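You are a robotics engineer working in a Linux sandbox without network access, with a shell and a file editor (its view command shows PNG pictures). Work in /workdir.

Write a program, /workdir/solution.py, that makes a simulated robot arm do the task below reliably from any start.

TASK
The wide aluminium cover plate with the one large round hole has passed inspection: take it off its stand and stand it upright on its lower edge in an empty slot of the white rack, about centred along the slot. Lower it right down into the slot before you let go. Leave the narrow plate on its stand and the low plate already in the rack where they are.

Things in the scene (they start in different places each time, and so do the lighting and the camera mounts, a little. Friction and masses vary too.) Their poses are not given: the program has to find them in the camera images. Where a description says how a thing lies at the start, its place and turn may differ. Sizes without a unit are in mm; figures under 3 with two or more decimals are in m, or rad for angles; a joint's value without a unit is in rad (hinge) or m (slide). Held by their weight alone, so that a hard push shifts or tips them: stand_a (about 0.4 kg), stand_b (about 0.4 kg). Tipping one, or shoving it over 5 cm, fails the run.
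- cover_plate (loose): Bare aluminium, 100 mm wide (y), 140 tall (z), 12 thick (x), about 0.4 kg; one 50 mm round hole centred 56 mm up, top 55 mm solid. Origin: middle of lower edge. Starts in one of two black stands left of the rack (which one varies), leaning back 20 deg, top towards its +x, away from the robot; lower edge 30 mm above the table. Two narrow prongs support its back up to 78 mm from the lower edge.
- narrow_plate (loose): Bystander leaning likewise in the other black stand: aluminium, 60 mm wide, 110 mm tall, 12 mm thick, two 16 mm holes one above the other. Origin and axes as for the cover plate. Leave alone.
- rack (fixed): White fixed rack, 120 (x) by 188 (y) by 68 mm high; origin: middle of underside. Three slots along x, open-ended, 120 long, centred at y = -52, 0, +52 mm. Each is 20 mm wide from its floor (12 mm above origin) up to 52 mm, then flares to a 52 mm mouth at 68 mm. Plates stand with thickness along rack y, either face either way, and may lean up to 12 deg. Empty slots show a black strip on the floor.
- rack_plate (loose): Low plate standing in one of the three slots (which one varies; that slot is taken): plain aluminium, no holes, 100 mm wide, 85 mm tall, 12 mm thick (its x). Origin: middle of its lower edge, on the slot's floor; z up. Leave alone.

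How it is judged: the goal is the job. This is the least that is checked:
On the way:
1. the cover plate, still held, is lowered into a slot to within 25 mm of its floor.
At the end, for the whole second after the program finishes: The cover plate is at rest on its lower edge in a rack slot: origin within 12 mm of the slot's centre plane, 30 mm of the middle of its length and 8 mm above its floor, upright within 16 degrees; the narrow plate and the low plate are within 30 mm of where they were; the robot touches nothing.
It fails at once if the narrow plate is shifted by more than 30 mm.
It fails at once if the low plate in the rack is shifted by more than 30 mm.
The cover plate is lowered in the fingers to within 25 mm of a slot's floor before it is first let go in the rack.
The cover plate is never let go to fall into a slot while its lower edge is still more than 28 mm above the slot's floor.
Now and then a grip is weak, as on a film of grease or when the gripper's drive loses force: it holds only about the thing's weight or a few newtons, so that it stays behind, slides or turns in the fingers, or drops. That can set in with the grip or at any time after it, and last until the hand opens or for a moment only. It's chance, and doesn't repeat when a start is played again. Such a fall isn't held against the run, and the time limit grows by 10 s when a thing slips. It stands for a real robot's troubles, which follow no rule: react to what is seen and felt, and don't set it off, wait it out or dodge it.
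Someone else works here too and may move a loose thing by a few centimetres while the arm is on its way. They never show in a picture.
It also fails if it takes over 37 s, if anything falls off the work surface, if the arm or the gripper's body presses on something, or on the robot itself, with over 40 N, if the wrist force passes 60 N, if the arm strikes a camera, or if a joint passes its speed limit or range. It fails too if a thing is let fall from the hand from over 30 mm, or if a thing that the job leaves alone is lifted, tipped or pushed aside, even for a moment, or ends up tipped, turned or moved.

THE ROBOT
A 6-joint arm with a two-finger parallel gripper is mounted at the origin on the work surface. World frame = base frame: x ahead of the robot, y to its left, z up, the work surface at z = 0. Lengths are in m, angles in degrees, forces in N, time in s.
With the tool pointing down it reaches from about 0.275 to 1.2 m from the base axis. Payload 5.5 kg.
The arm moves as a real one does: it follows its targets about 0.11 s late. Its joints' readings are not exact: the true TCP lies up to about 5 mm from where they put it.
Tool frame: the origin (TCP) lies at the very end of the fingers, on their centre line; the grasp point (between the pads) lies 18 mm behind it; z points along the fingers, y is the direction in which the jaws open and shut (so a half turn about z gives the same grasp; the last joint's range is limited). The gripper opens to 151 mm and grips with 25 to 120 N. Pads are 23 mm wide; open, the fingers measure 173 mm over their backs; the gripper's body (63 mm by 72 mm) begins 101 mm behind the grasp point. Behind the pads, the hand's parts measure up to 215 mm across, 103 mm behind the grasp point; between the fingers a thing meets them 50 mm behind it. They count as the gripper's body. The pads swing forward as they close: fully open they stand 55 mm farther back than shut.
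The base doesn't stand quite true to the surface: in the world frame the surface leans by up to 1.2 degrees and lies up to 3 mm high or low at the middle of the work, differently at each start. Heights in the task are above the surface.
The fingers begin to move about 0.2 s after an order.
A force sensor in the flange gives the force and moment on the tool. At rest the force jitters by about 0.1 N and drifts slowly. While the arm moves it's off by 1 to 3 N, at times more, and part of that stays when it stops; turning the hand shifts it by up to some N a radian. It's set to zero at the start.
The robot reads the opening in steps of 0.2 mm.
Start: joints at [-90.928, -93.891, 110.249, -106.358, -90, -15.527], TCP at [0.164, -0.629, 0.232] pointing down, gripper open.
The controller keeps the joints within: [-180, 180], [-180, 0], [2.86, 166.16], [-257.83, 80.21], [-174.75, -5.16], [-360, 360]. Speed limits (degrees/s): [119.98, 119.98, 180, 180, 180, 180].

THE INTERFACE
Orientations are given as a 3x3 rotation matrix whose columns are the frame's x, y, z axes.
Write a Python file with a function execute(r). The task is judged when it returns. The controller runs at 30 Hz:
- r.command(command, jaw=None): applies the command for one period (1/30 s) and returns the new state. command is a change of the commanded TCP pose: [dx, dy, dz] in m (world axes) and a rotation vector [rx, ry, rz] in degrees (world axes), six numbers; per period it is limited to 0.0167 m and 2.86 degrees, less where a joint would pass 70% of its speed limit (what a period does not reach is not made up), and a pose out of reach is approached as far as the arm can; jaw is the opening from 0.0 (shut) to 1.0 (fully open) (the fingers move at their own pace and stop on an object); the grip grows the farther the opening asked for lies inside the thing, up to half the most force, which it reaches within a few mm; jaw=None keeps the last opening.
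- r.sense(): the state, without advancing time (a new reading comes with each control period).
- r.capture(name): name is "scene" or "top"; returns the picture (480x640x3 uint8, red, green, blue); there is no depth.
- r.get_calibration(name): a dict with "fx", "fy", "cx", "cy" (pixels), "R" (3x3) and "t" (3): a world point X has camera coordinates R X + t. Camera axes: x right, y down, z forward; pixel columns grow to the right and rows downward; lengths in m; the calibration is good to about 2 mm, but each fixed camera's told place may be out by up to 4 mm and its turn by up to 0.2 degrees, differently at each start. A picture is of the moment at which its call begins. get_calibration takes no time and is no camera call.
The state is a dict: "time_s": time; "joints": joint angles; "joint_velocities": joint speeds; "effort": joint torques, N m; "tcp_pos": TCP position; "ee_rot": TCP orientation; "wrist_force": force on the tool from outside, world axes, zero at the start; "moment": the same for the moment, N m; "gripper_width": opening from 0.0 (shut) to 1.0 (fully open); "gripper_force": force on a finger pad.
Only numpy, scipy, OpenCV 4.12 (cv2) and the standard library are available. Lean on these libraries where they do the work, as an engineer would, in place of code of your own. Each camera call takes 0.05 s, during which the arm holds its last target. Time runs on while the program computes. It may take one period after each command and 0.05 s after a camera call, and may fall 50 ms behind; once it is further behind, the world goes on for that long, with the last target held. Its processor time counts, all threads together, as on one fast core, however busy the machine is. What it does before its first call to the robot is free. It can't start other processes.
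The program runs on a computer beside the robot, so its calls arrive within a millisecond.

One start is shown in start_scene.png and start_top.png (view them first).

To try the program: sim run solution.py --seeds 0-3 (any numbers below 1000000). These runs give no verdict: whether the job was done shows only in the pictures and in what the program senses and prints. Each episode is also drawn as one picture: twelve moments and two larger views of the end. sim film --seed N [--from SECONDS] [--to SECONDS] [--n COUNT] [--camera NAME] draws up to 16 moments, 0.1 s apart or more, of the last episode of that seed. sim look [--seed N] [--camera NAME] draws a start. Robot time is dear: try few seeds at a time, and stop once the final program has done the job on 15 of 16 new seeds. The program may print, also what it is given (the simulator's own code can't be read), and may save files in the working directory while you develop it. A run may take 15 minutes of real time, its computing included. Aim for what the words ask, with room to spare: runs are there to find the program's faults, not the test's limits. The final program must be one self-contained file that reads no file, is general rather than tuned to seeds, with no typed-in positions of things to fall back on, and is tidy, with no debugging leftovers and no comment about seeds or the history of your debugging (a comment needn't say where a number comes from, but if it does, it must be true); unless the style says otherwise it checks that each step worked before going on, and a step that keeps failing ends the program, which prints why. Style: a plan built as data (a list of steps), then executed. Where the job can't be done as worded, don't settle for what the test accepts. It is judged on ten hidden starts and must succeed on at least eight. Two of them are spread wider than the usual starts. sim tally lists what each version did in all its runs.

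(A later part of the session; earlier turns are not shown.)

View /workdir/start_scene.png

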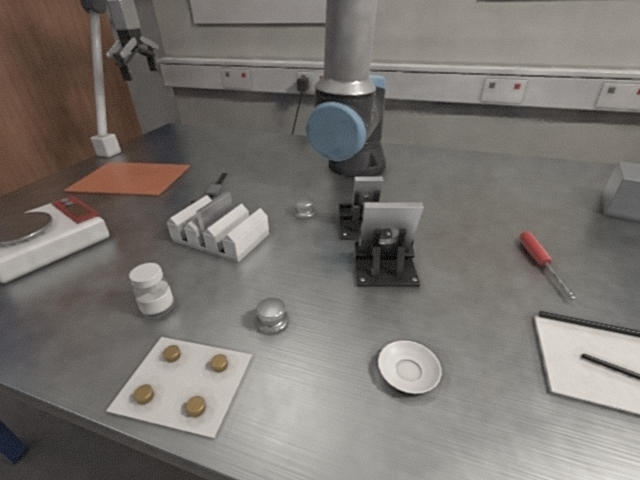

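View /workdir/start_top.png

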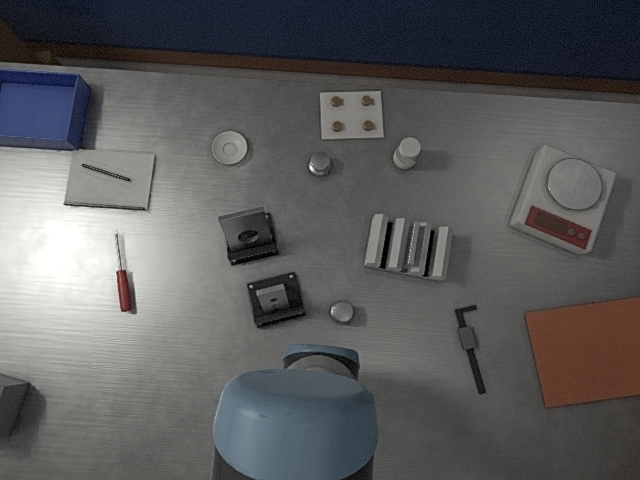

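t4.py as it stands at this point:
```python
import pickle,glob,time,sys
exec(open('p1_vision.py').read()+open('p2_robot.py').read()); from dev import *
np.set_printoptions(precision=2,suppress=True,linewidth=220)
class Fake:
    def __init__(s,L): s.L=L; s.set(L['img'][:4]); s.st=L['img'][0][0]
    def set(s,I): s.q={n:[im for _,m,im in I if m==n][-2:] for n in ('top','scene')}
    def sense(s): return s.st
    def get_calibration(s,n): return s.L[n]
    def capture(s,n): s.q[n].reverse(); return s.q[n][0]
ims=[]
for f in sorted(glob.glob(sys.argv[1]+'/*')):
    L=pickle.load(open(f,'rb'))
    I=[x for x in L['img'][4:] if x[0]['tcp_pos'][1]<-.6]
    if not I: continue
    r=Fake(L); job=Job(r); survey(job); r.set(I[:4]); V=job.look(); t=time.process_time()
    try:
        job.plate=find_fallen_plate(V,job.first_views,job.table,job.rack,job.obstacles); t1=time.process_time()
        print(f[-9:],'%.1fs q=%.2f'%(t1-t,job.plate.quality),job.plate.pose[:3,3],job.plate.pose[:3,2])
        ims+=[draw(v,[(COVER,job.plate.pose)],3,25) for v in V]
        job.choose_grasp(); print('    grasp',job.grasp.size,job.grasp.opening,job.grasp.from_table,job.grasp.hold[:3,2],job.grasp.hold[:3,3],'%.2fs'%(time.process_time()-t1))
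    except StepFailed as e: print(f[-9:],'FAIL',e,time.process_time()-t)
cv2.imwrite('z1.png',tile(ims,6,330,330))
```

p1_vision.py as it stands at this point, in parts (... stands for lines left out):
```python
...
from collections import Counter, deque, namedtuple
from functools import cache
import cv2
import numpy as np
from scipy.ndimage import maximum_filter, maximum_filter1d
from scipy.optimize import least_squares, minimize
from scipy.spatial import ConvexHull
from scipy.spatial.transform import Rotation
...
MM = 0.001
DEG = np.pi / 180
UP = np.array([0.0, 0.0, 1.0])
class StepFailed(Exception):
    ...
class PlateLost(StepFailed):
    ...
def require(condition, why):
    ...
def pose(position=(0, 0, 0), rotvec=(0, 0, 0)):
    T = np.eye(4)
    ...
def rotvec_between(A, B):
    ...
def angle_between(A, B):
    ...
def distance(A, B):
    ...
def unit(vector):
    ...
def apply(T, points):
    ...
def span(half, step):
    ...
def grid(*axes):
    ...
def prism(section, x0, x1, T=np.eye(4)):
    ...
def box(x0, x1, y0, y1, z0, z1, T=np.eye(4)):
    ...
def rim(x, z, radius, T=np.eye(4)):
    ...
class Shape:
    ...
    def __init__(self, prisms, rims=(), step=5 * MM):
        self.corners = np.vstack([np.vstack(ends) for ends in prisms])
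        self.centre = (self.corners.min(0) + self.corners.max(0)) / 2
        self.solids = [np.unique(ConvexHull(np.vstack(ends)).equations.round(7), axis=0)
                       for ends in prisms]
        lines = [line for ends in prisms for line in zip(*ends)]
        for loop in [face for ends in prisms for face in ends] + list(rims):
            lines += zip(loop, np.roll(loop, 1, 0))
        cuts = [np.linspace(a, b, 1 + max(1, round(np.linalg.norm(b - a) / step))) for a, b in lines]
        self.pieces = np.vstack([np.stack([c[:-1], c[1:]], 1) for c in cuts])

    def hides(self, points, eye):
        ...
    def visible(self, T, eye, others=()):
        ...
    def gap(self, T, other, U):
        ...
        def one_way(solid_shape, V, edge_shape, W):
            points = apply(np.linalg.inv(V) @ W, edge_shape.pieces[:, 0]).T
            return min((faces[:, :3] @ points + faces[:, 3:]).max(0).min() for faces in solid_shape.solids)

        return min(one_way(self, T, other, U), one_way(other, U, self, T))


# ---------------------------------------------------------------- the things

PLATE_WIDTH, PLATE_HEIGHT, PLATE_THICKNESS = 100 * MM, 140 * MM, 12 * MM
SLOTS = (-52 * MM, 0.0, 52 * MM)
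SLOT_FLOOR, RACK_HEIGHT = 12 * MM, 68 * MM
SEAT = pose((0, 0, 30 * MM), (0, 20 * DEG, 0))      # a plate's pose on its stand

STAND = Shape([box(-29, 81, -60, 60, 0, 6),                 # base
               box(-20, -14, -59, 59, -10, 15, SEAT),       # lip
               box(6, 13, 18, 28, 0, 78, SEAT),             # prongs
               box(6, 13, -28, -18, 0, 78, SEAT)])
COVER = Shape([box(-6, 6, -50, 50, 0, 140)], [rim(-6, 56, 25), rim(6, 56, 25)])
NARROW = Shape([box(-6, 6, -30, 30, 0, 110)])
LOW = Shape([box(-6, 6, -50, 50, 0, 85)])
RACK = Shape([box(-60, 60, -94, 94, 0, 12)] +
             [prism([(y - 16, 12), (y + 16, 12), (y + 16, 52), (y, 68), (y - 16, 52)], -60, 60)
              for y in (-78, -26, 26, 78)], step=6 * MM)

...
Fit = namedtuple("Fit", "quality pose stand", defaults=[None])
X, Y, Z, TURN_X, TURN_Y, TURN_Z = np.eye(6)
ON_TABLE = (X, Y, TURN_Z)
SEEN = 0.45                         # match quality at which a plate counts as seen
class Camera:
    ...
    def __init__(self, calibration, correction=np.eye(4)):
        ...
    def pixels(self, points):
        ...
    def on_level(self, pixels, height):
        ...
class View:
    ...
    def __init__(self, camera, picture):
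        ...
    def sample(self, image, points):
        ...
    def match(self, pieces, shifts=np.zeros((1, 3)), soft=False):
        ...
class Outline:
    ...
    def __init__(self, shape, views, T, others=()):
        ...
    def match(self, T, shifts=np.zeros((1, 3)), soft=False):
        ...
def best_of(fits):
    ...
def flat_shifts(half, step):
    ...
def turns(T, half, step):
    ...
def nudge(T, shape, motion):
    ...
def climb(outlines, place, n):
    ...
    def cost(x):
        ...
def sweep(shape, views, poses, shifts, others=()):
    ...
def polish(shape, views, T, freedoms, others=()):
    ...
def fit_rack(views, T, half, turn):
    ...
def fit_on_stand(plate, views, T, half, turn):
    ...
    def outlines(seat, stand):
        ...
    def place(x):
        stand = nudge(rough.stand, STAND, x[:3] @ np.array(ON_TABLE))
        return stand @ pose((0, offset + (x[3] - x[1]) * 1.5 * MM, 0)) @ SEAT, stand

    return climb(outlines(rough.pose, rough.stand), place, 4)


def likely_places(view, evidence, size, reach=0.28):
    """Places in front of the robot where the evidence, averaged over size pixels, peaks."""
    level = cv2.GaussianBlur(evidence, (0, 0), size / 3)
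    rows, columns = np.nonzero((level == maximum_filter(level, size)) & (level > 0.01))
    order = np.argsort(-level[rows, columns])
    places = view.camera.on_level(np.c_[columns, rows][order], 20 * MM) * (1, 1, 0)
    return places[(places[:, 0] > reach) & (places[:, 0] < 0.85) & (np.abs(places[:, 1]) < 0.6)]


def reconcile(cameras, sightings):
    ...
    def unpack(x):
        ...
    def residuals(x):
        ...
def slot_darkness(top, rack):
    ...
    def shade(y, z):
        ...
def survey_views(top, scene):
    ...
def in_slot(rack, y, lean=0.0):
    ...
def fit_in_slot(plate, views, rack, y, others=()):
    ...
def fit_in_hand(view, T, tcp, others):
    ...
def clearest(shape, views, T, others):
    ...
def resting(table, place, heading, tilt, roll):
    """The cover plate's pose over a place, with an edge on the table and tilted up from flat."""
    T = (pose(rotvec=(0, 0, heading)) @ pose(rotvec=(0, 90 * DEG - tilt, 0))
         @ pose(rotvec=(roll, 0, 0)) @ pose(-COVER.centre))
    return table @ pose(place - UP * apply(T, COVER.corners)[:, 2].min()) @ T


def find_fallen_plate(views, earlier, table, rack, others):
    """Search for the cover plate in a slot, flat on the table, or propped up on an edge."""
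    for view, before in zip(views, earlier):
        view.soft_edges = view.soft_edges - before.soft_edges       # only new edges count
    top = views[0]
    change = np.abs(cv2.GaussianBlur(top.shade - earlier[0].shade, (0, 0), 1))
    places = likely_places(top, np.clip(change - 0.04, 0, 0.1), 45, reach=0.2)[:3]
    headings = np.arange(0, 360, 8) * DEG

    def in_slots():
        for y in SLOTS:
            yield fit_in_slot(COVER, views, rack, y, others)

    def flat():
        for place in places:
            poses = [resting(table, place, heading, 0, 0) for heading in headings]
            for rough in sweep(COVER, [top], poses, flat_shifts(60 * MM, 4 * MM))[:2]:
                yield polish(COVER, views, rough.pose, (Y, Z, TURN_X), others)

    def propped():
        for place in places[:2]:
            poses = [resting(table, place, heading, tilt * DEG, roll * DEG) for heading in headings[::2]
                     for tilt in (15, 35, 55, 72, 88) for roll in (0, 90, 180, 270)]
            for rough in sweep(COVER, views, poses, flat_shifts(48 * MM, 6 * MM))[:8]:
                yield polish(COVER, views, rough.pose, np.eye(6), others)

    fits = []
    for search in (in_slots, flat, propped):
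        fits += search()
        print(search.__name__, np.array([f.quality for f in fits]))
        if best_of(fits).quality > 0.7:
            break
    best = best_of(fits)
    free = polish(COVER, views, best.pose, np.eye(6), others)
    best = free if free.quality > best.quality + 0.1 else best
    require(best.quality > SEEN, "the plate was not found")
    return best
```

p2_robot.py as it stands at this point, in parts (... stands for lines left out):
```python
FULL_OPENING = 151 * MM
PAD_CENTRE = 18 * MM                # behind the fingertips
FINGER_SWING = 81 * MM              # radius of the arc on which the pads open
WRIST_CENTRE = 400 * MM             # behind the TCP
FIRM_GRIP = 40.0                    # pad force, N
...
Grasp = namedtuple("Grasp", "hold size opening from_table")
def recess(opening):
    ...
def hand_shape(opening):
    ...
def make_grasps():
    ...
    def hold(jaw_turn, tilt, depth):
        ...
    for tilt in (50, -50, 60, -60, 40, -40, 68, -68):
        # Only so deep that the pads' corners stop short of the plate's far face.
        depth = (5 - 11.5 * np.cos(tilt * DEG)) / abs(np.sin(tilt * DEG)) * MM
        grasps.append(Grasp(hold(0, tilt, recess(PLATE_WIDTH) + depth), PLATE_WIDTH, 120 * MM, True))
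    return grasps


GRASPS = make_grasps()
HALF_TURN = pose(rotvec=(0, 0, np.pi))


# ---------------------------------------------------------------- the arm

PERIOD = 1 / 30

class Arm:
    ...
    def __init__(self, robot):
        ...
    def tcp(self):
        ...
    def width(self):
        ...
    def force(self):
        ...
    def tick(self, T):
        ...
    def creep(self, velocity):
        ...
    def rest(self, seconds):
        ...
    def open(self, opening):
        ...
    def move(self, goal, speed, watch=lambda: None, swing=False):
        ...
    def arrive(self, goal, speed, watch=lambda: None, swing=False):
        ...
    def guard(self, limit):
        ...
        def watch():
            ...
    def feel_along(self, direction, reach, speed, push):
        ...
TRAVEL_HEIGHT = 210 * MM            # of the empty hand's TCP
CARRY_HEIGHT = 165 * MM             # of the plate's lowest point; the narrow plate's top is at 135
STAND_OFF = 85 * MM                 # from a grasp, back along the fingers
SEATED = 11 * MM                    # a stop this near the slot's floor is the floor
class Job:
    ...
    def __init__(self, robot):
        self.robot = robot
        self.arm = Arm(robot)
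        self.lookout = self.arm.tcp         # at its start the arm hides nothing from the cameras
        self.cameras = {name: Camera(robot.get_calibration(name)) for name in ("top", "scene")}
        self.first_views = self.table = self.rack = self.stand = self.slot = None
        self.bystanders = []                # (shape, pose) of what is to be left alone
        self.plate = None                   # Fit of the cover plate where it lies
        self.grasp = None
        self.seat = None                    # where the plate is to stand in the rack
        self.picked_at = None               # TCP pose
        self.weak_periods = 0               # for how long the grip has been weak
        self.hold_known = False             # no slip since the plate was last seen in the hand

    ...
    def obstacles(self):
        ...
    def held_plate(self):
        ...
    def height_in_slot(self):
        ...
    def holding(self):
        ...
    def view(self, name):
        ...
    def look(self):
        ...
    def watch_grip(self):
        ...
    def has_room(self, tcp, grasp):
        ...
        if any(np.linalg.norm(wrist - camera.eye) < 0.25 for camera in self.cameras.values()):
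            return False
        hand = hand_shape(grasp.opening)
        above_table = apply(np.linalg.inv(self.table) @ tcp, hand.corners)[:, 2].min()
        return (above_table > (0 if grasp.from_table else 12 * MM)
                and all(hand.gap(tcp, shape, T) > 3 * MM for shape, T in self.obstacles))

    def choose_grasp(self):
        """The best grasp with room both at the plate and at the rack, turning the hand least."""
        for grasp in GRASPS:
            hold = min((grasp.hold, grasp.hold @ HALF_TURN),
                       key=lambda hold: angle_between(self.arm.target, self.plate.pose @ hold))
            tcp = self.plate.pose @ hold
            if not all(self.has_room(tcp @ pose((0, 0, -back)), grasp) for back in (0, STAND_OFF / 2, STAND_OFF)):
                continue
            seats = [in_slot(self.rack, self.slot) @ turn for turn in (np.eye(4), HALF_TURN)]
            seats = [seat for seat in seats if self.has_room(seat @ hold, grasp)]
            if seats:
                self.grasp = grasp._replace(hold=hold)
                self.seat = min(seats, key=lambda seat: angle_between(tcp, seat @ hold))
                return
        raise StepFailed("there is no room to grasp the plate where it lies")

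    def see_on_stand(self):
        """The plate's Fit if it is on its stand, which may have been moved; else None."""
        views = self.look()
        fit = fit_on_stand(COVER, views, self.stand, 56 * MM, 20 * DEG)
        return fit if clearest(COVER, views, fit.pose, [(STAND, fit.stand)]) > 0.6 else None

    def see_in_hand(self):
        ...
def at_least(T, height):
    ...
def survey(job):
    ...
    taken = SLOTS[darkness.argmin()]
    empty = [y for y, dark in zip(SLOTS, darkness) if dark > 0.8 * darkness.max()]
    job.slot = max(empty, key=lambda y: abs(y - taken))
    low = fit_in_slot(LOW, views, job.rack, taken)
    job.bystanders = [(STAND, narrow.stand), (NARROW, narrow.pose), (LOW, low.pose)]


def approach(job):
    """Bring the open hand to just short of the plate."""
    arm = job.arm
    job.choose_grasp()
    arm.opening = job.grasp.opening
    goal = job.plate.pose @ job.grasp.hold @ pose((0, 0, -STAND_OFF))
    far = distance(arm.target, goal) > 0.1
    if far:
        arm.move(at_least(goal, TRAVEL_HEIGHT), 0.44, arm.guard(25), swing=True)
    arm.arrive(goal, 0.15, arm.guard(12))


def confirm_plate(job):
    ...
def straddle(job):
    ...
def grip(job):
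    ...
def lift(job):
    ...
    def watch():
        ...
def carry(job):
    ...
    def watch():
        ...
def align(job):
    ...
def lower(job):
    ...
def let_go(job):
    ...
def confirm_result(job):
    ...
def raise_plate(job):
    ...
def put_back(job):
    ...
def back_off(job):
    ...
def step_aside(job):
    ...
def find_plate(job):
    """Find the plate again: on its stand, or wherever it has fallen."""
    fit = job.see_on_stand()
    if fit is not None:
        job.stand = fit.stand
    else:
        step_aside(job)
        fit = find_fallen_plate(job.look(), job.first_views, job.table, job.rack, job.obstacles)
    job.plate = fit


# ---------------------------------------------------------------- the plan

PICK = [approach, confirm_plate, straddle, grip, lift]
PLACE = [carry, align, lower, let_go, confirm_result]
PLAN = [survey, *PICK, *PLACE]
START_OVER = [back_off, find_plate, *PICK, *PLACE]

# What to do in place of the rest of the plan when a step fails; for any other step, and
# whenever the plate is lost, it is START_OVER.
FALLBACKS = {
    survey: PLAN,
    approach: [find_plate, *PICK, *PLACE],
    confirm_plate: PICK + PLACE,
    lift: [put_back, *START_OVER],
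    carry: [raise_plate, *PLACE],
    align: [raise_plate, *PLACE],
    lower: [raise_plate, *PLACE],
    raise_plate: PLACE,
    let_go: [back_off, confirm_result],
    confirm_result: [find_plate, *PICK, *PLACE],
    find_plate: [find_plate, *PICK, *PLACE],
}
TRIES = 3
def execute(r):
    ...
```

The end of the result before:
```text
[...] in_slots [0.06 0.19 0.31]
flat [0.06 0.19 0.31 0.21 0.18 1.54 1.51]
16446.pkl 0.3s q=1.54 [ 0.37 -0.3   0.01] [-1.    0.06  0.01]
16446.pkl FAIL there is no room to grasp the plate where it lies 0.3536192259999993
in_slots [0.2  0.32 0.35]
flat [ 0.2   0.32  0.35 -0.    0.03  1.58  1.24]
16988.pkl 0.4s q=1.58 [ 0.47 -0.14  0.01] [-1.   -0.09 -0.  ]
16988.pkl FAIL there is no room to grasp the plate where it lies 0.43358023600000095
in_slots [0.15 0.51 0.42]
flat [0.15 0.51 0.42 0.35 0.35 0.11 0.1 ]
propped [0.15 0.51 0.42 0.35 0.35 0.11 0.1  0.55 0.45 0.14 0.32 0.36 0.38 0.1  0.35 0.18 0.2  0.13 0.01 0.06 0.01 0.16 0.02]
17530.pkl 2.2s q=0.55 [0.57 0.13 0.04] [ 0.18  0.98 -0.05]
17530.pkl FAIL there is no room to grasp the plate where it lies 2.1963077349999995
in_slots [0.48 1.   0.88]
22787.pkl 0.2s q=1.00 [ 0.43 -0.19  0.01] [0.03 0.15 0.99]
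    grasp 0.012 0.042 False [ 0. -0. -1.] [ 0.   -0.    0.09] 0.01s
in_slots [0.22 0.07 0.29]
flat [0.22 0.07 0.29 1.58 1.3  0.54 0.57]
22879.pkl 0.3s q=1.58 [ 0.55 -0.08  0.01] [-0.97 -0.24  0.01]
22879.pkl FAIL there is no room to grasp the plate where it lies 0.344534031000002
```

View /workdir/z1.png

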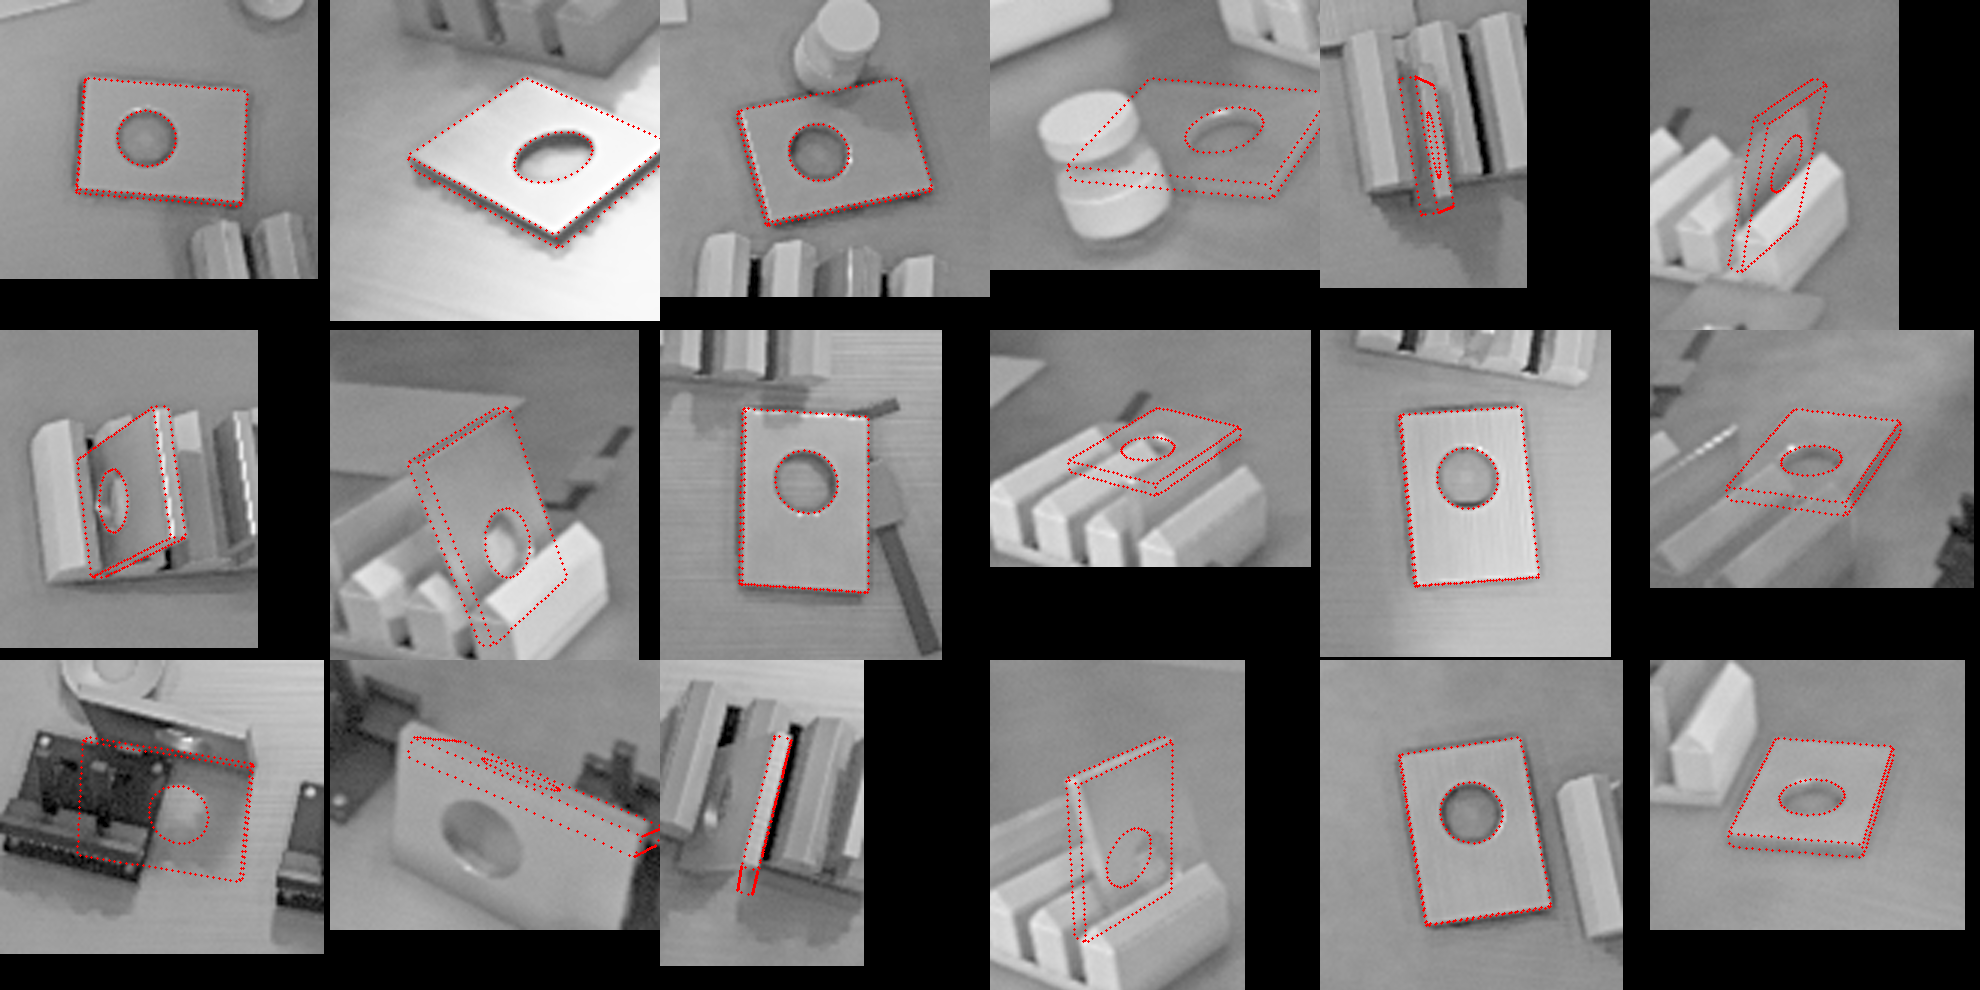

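```bash
cd /workdir; python - <<'E'
s=open('p1_vision.py').read()
a=s.index('    for view, before in zip(views, earlier)'); b=s.index('    headings =')
s=s[:a]+'''    for view, before in zip(views, earlier):                        # only new edges count
        view.edges, view.soft_edges = view.edges - before.edges, view.soft_edges - before.soft_edges
    top = views[0]
    change = np.clip(np.linalg.norm(top.soft_edges, axis=2) - 0.25, 0, 0.3)
    places = likely_places(top, change, 45, reach=0.2)[:4]
'''+s[b:]
s=s.replace('''        for place in places[:2]:
            poses = [resting(table, place, heading, tilt * DEG, roll * DEG) for heading in headings[::2]
                     for tilt in (15, 35, 55, 72, 88) for roll in (0, 90, 180, 270)]
            for rough in sweep(COVER, views, poses, flat_shifts(48 * MM, 6 * MM))[:8]:
                yield polish(COVER, views, rough.pose, np.eye(6), others)
''','''        for place in places[:2]:
            poses = [resting(table, place, heading, tilt * DEG, roll * DEG) for heading in headings[::2]
                     for tilt in (15, 35, 55, 72, 88) for roll in (0, 90, 180, 270)]
            for rough in sweep(COVER, views, poses, flat_shifts(54 * MM, 6 * MM))[:8]:
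                near = [nudge(rough.pose, COVER, np.r_[0, 0, 0, turn]) for turn in grid(*[(-5, 0, 5)] * 3)]
                closer = sweep(COVER, views, near, grid(*[span(6 * MM, 3 * MM)] * 3))[0]
                yield polish(COVER, views, closer.pose, np.eye(6), others)
''')
s=s.replace('''    require(best.quality > SEEN, "the plate was not found")
    return best
''','''    require(best.quality > 0.55, "the plate was not found")
    return best


def clutter_map(top):
    """1 where the top view shows anything but bare table."""
    smooth = cv2.GaussianBlur(top.shade, (0, 0), 1.5)
    steep = cv2.morphologyEx(smooth, cv2.MORPH_GRADIENT, np.ones((3, 3), np.uint8)) > 0.1
    return cv2.morphologyEx(steep.astype(np.float32), cv2.MORPH_CLOSE, np.ones((13, 13), np.uint8))
''')
open('p1_vision.py','w').write(s)

s=open('p2_robot.py').read()
s=s.replace('''GRASPS = make_grasps()
''','''def make_sliding_grasps():
    """Ways to hold the plate where it lies flat: one finger in the hole, one at an edge."""
    in_hole = np.sqrt(25 ** 2 - 11.5 ** 2) * MM         # where a pad's corners meet the rim
    grasps = []
    for turn, edge in ((0, 50 * MM), (180, 50 * MM), (-90, 56 * MM)):
        size = edge - in_hole
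        hold = (pose((0, 0, 56 * MM), (turn * DEG, 0, 0))
                @ pose((5 * MM + recess(size), in_hole + size / 2, 0), (0, 90 * DEG, 0)))
        grasps.append(Grasp(hold, size, size + 24 * MM, True))
    return grasps


GRASPS = make_grasps()
SLIDING_GRASPS = make_sliding_grasps()
''')
a=s.index('    def choose_grasp(self)'); b=s.index('    def see_on_stand')
s=s[:a]+'''    def reachable(self, grasps, plate):
        """Those grasps that have room at the plate, each the way round that turns the hand least."""
        for grasp in grasps:
            hold = min((grasp.hold, grasp.hold @ HALF_TURN),
                       key=lambda hold: angle_between(self.arm.target, plate @ hold))
            if all(self.has_room(plate @ hold @ pose((0, 0, -back)), grasp)
                   for back in (0, STAND_OFF / 2, STAND_OFF)):
                yield grasp._replace(hold=hold)

    def way_to_rack(self, plate):
        """The best grasp with room at the plate and at the rack, and the plate's seat; or None."""
        seats = [in_slot(self.rack, self.slot) @ turn for turn in (np.eye(4), HALF_TURN)]
        for grasp in self.reachable(GRASPS, plate):
            for seat in sorted(seats, key=lambda seat: angle_between(plate, seat)):
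                if self.has_room(seat @ grasp.hold, grasp):
                    return grasp, seat
        return None

'''+s[b:]
s=s.replace('''def approach(job):
    """Bring the open hand to just short of the plate."""
    arm = job.arm
    job.choose_grasp()
''','''def choose_grasp(job):
    way = job.way_to_rack(job.plate.pose)
    require(way, "there is no room to pick the plate up where it lies")
    job.grasp, job.seat = way


def approach(job):
    """Bring the open hand to just short of the plate."""
    arm = job.arm
''')
s=s.replace('''

# ---------------------------------------------------------------- the plan
''','''

def choose_slide(job):
    """Plan the shortest slide over bare table that ends where a flat plate can be picked up."""
    plate, top = job.plate.pose, job.first_views[0]
    require(plate[2, 0] < -0.98, "the plate is neither lying flat nor within reach")
    clutter = clutter_map(top)
    face = grid([0], span(50 * MM, 10 * MM), span(70 * MM, 10 * MM)) + COVER.centre
    finger_room = grid([0], span(75 * MM, 5 * MM), span(25 * MM, 5 * MM) + 115 * MM)

    def overlap(T, points):
        return top.sample(clutter, apply(T, points)).sum()

    options = grid(np.arange(30, 220, 30) * MM, np.arange(0, 360, 20) * DEG, span(150 * DEG, 25 * DEG))
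    options = options[np.argsort(options[:, 0] + 50 * MM * np.abs(options[:, 2]))]
    at_first = overlap(plate, face)
    for grasp in job.reachable(SLIDING_GRASPS, plate):
        start = plate @ grasp.hold
        for length, bearing, turn in options:
            shift = job.table[:3, :3] @ (length * np.cos(bearing), length * np.sin(bearing), 0)
            path = (pose(share * shift) @ start @ pose(rotvec=(0, 0, share * turn)) @ np.linalg.inv(grasp.hold)
                    for share in np.linspace(1, 0.1, 10))
            goal = next(path)
            if (overlap(goal, np.r_[face, finger_room]) < 1
                    and all(overlap(T, face) < at_first + 1 for T in path)
                    and job.has_room(goal @ grasp.hold, grasp) and job.way_to_rack(goal)):
                job.grasp, job.seat = grasp, goal
                return
    raise StepFailed("there is no room to slide the plate")


def slide(job):
    """Move the flat plate just above the table to its new place."""
    arm = job.arm
    guard = arm.guard(20)
    arm.move(pose(UP * 3 * MM) @ arm.target, 0.05)
    height = (np.linalg.inv(job.table) @ (arm.target - job.seat @ job.grasp.hold))[2, 3]
    arm.arrive(pose(UP * height) @ job.seat @ job.grasp.hold, 0.12, guard)
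    job.watch_grip()
    job.plate = job.plate._replace(pose=job.seat)


# ---------------------------------------------------------------- the plan
''')
s=s.replace("PICK = [approach,","PICK = [choose_grasp, approach,")
s=s.replace('''    approach: [find_plate''','''    choose_grasp: [choose_slide, approach, straddle, grip, slide, back_off, *PICK, *PLACE],
    choose_slide: [find_plate, *PICK, *PLACE],
    approach: [find_plate''')
s=s.replace("self.seat = None                    # where the plate is to stand in the rack","self.seat = None                    # where the plate is to be put")
open('p2_robot.py','w').write(s)
s=open('t4.py').read()
s=s.replace("job.choose_grasp(); print(","""
        try: choose_grasp(job)
        except StepFailed:
            choose_slide(job); print('    slide',job.grasp.size,(job.seat-job.plate.pose)[:3,3],angle_between(job.seat,job.plate.pose)/DEG)
            V[0].grey=V[0].grey*(1-.5*clutter_map(job.first_views[0])); ims[-2]=draw(V[0],[(COVER,job.plate.pose),(COVER,job.seat),(hand_shape(job.grasp.opening),job.plate.pose@job.grasp.hold)],1.7,35)
            job.plate=Fit(1,job.seat); choose_grasp(job)
        print(""")
open('t4.py','w').write(s)
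E
OMP_NUM_THREADS=1 python t4.py drops
```

View /workdir/z1.png

```text
in_slots [0.05 0.01 0.06]
flat [0.05 0.01 0.06 0.22 0.22 1.46 1.46]
11569.pkl 0.4s q=1.46 [ 0.68 -0.11  0.01] [-0.23 -0.97  0.01]
    slide 0.02780202711957689 [ 0.02  0.02 -0.  ] 0.0
    grasp 0.1 0.12 True [ 0.77 -0.   -0.64] [ 0.01 -0.    0.1 ] 0.05s
in_slots [0.12 0.16 0.12]
flat [0.12 0.16 0.12 0.27 0.21 0.88 0.88]
11572.pkl 0.4s q=0.88 [ 0.67 -0.19  0.01] [ 0.26 -0.96  0.01]
    grasp 0.1 0.12 True [ 0.77 -0.   -0.64] [ 0.01 -0.    0.1 ] 0.01s
in_slots [0.03 0.09 0.36]
flat [0.03 0.09 0.36 0.27 0.24 0.22 0.26]
propped [0.03 0.09 0.36 0.27 0.24 0.22 0.26 0.56 0.43 0.53 0.37 0.53 0.29 0.33 0.37 0.75 0.55 0.45 0.56 0.6  0.42 0.74 0.51]
11570.pkl 2.4s q=0.75 [ 0.31 -0.18  0.05] [ 1.   -0.05  0.06]
11570.pkl FAIL the plate is neither lying flat nor within reach 2.4477379919999995
in_slots [0.07 0.23 0.88]
15264.pkl 0.2s q=0.88 [ 0.55 -0.24  0.01] [ 0.01 -0.19  0.98]
    grasp 0.012 0.042 False [ 0. -0. -1.] [ 0.   -0.    0.09] 0.01s
in_slots [0.07 0.11 0.06]
flat [0.07 0.11 0.06 1.51 1.49 0.14 0.15]
16446.pkl 0.3s q=1.51 [ 0.37 -0.3   0.01] [-1.    0.06  0.01]
    slide 0.02780202711957689 [-0.07  0.06  0.  ] 24.99999999999999
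    grasp 0.1 0.12 True [ 0.77 -0.   -0.64] [ 0.01 -0.    0.1 ] 0.04s
in_slots [0.02 0.04 0.05]
flat [0.02 0.04 0.05 0.11 0.13 1.55 1.2 ]
16988.pkl 0.4s q=1.55 [ 0.47 -0.14  0.01] [-1.   -0.09 -0.  ]
    slide 0.02780202711957689 [-0.03 -0.01  0.  ] 24.999999999999993
    grasp 0.1 0.12 True [ 0.77 -0.   -0.64] [ 0.01 -0.    0.1 ] 0.13s
in_slots [0.03 0.02 0.02]
flat [0.03 0.02 0.02 0.36 0.38]
propped [0.03 0.02 0.02 0.36 0.38 0.46 0.45 0.43 0.44 0.51 0.46 0.53 0.41]
17530.pkl 1.4s q=0.65 [0.59 0.28 0.03] [-0.14 -0.99  0.07]
17530.pkl FAIL the plate is neither lying flat nor within reach 1.41702716
in_slots [0.09 0.98 0.87]
22787.pkl 0.1s q=0.98 [ 0.43 -0.19  0.01] [0.03 0.15 0.99]
    grasp 0.012 0.042 False [ 0. -0. -1.] [ 0.   -0.    0.09] 0.01s
in_slots [0.03 0.02 0.02]
flat [0.03 0.02 0.02 0.28 0.29 1.6  1.32]
22879.pkl 0.3s q=1.60 [ 0.55 -0.08  0.01] [-0.97 -0.24  0.01]
    slide 0.02780202711957689 [ 0.02  0.02 -0.  ] 0.0
    grasp 0.1 0.12 True [ 0.93 -0.   -0.37] [ 0.02 -0.    0.1 ] 0.03s
```

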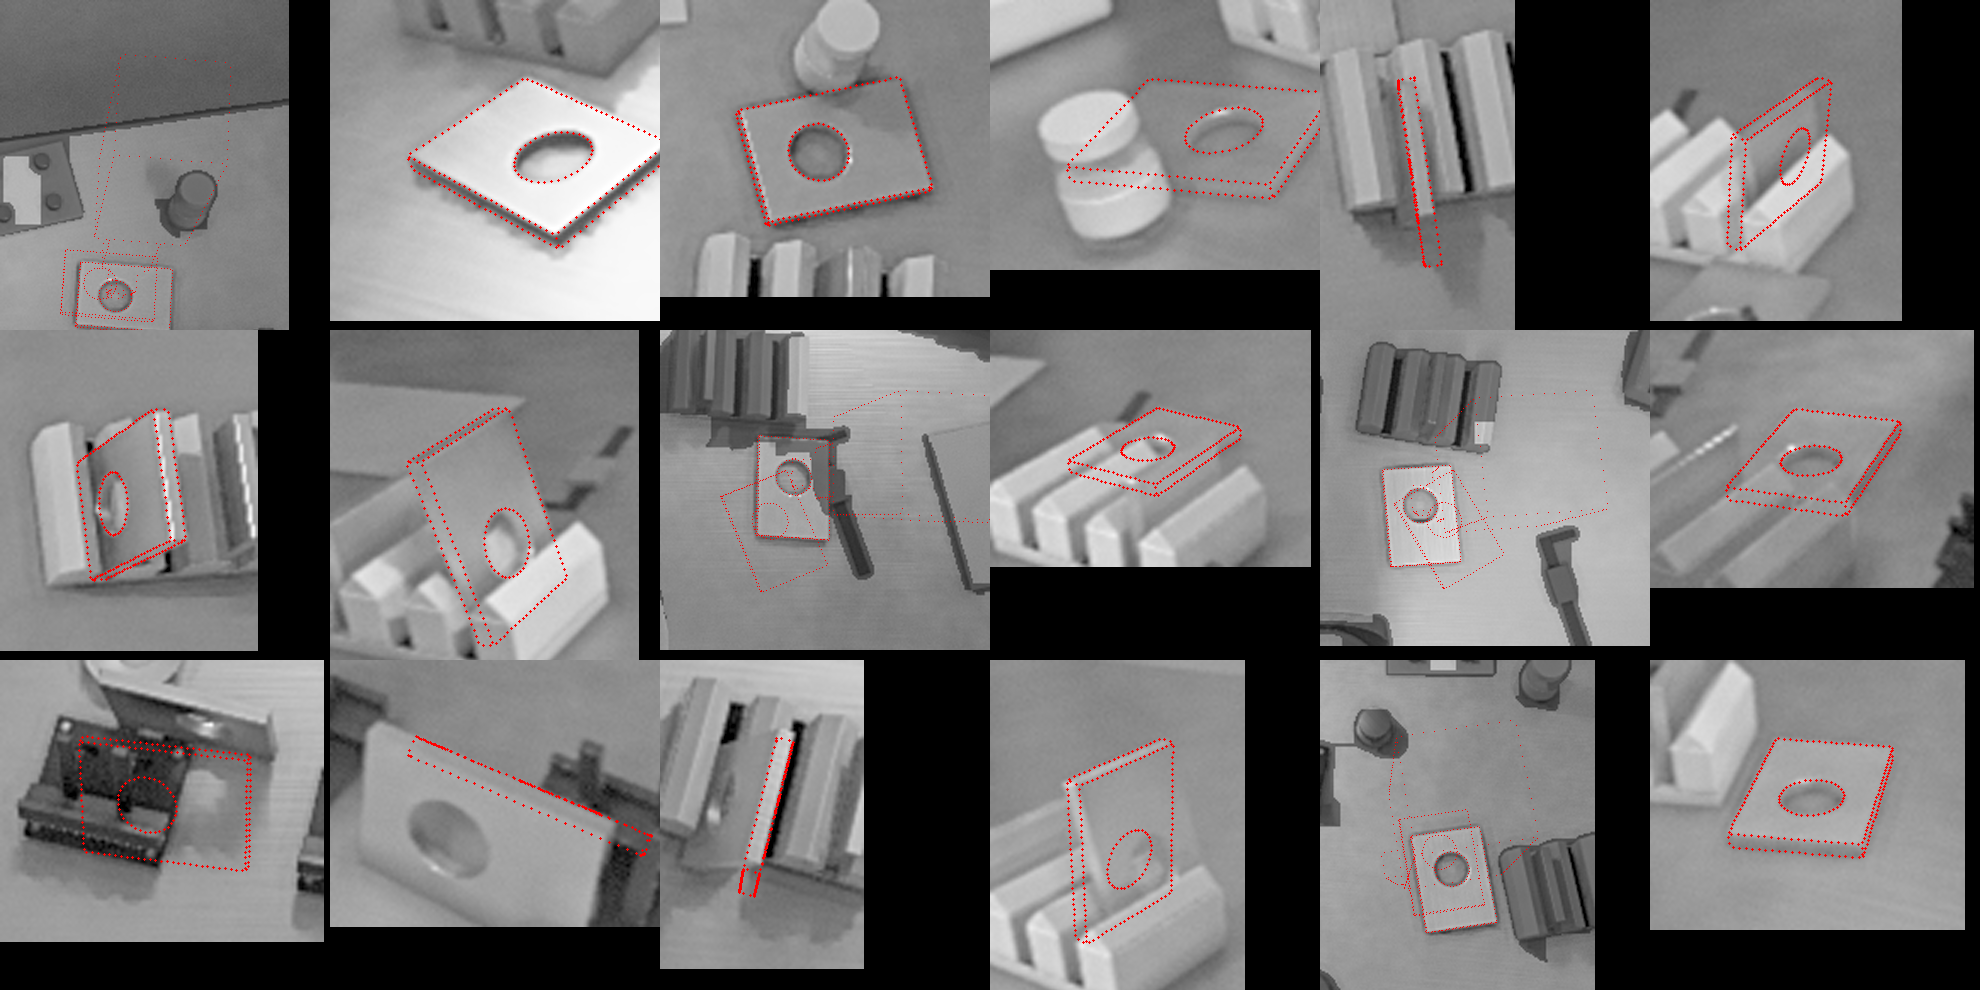

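```bash
cd /workdir; python - <<'E'
s=open('p1_vision.py').read()
a=s.index('def find_fallen_plate'); b=s.index('def clutter_map')
s=s[:a]+'''def find_fallen_plate(views, earlier, table, rack, others):
    """Search for the cover plate in a slot, flat on the table, or propped up on an edge."""
    for view, before in zip(views, earlier):                        # only new edges count
        view.edges, view.soft_edges = view.edges - before.edges, view.soft_edges - before.soft_edges
    top = views[0]
    change = cv2.GaussianBlur(np.float32(np.linalg.norm(top.soft_edges, axis=2) > 0.3), (0, 0), 12)

    def changed_places(step, count):
        places = grid(np.arange(0.2, 0.9, step), span(0.6, step), [20 * MM])
        level = np.concatenate([top.sample(change, part) for part in np.array_split(places, 4)])
        places = places[np.argsort(-level)[:count]] * (1, 1, 0)
        return places.mean(0), places - places.mean(0)

    def in_slots():
        for y in SLOTS:
            yield fit_in_slot(COVER, views, rack, y, others)

    def flat():
        middle, shifts = changed_places(4 * MM, 4000)
        poses = [resting(table, middle, heading * DEG, 0, 0) for heading in range(0, 360, 8)]
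        for rough in sweep(COVER, [top], poses, shifts)[:3]:
            fit = polish(COVER, views, rough.pose, (Y, Z, TURN_X), others)
            yield fit
            tipped = polish(COVER, views, fit.pose, np.eye(6), others)
            if tipped.quality > fit.quality + 0.15:
                yield tipped

    def propped():
        middle, shifts = changed_places(7 * MM, 600)
        poses = [resting(table, middle, heading * DEG, tilt * DEG, roll * DEG) for heading in range(0, 360, 15)
                 for tilt in (15, 35, 55, 72, 88) for roll in (0, 90, 180, 270)]
        for rough in sweep(COVER, views, poses, shifts)[:10]:
            near = [nudge(rough.pose, COVER, np.r_[0, 0, 0, turn]) for turn in grid(*[(-5, 0, 5)] * 3)]
            closer = sweep(COVER, views, near, grid(*[span(9 * MM, 3 * MM)] * 3))[0]
            yield polish(COVER, views, closer.pose, np.eye(6), others)

    for search in (in_slots, flat, propped):
        fits = list(search())
        print(search.__name__, np.array([(f.quality, clearest(HOLE, views, f.pose, [(COVER, f.pose), *others])) for f in fits]).tolist().__repr__()[:0], np.array([(f.quality, clearest(HOLE, views, f.pose, [(COVER, f.pose), *others])) for f in fits]).T)
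        fits = [fit for fit in fits if fit.quality > 0.6
                and clearest(HOLE, views, fit.pose, [(COVER, fit.pose), *others]) > SEEN]
        if fits:
            return best_of(fits)
    raise StepFailed("the plate was not found")


'''+s[b:]
s=s.replace("size, reach=0.28)","size)").replace("> reach)","> 0.28)")
s=s.replace('''COVER = Shape([box(-6, 6, -50, 50, 0, 140)], [rim(-6, 56, 25), rim(6, 56, 25)])''','''HOLE_RIMS = [rim(-6, 56, 25), rim(6, 56, 25)]
HOLE = Shape([], HOLE_RIMS)
COVER = Shape([box(-6, 6, -50, 50, 0, 140)], HOLE_RIMS)''')
s=s.replace('''        self.corners = np.vstack([np.vstack(ends) for ends in prisms])
''','''        loops = [face for ends in prisms for face in ends] + list(rims)
        self.corners = np.vstack(loops)
''').replace("for loop in [face for ends in prisms for face in ends] + list(rims):","for loop in loops:")
open('p1_vision.py','w').write(s)
E
OMP_NUM_THREADS=1 python t4.py drops
```

View /workdir/z1.png

```text
in_slots  [[ 0.05  0.01  0.06]
 [ 0.02 -0.04  0.02]]
flat  [[ 1.12  1.47  1.12  1.47  0.88  1.16]
 [ 1.5   1.75  1.47  1.75 -0.05 -0.07]]
11569.pkl 0.9s q=1.47 [ 0.68 -0.11  0.01] [-0.24 -0.97  0.01]
    slide 0.02780202711957689 [ 0.02  0.02 -0.  ] 0.0
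    grasp 0.1 0.12 True [ 0.77 -0.   -0.64] [ 0.01 -0.    0.1 ] 0.04s
in_slots  [[ 0.12  0.16  0.12]
 [ 0.6   0.04 -0.  ]]
flat  [[ 0.9   0.9   0.7 ]
 [ 1.85  1.86 -0.07]]
11572.pkl 0.7s q=0.90 [ 0.67 -0.19  0.01] [ 0.26 -0.97  0.01]
    grasp 0.1 0.12 True [ 0.77 -0.   -0.64] [ 0.01 -0.    0.1 ] 0.01s
in_slots  [[0.03 0.09 0.36]
 [0.03 0.14 0.46]]
flat  [[1.04 1.02 0.87]
 [1.51 1.48 0.08]]
11570.pkl 0.7s q=1.04 [ 0.62 -0.14  0.01] [-1.    0.02  0.01]
    slide 0.02780202711957689 [ 0.04 -0.08  0.  ] 25.0
    grasp 0.1 0.12 True [ 0.93 -0.   -0.37] [ 0.02 -0.    0.1 ] 0.06s
in_slots  [[0.07 0.23 0.88]
 [0.06 0.11 0.76]]
15264.pkl 0.1s q=0.88 [ 0.55 -0.24  0.01] [ 0.01 -0.19  0.98]
    grasp 0.012 0.042 False [ 0. -0. -1.] [ 0.   -0.    0.09] 0.01s
in_slots  [[ 0.07  0.11  0.06]
 [-0.01  0.16  0.27]]
flat  [[ 1.46  1.11  1.26  1.47]
 [ 1.77  0.19 -0.05  1.78]]
16446.pkl 0.7s q=1.47 [ 0.37 -0.3   0.01] [-1.    0.06  0.01]
    slide 0.02780202711957689 [-0.07  0.06  0.  ] 24.999999999999993
    grasp 0.1 0.12 True [ 0.77 -0.   -0.64] [ 0.01 -0.    0.1 ] 0.06s
in_slots  [[0.02 0.04 0.05]
 [0.01 0.02 0.03]]
flat  [[ 1.55  1.21  1.51]
 [ 1.87 -0.08  1.85]]
16988.pkl 0.7s q=1.55 [ 0.47 -0.14  0.  ] [-1.   -0.09 -0.  ]
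    slide 0.02780202711957689 [-0.03 -0.01  0.  ] 24.999999999999993
    grasp 0.1 0.12 True [ 0.77 -0.   -0.64] [ 0.01 -0.    0.1 ] 0.10s
in_slots  [[ 0.03  0.02  0.02]
 [ 0.01 -0.    0.02]]
flat  [[0.36 0.33 0.35 0.5 ]
 [0.42 0.1  0.65 0.55]]
propped  [[1.08 1.07 0.92 0.92 0.73 0.72 0.81 1.17 0.75 0.56]
 [1.24 1.25 0.28 0.27 0.67 1.02 1.61 1.26 0.31 0.2 ]]
17530.pkl 3.1s q=1.17 [0.63 0.12 0.05] [0.24 0.97 0.01]
    grasp 0.012 0.042 False [ 0.    0.42 -0.91] [0.   0.01 0.09] 0.01s
in_slots  [[0.09 0.98 0.87]
 [0.15 1.78 0.51]]
22787.pkl 0.2s q=0.98 [ 0.43 -0.19  0.01] [0.03 0.15 0.99]
    grasp 0.012 0.042 False [ 0. -0. -1.] [ 0.   -0.    0.09] 0.01s
in_slots  [[ 0.03  0.02  0.02]
 [ 0.04  0.01 -0.01]]
flat  [[1.6  1.3  1.6 ]
 [1.97 0.1  1.97]]
22879.pkl 0.6s q=1.60 [ 0.55 -0.08  0.01] [-0.97 -0.24  0.01]
    slide 0.02780202711957689 [ 0.02  0.02 -0.  ] 0.0
    grasp 0.1 0.12 True [ 0.93 -0.   -0.37] [ 0.02 -0.    0.1 ] 0.04s
```

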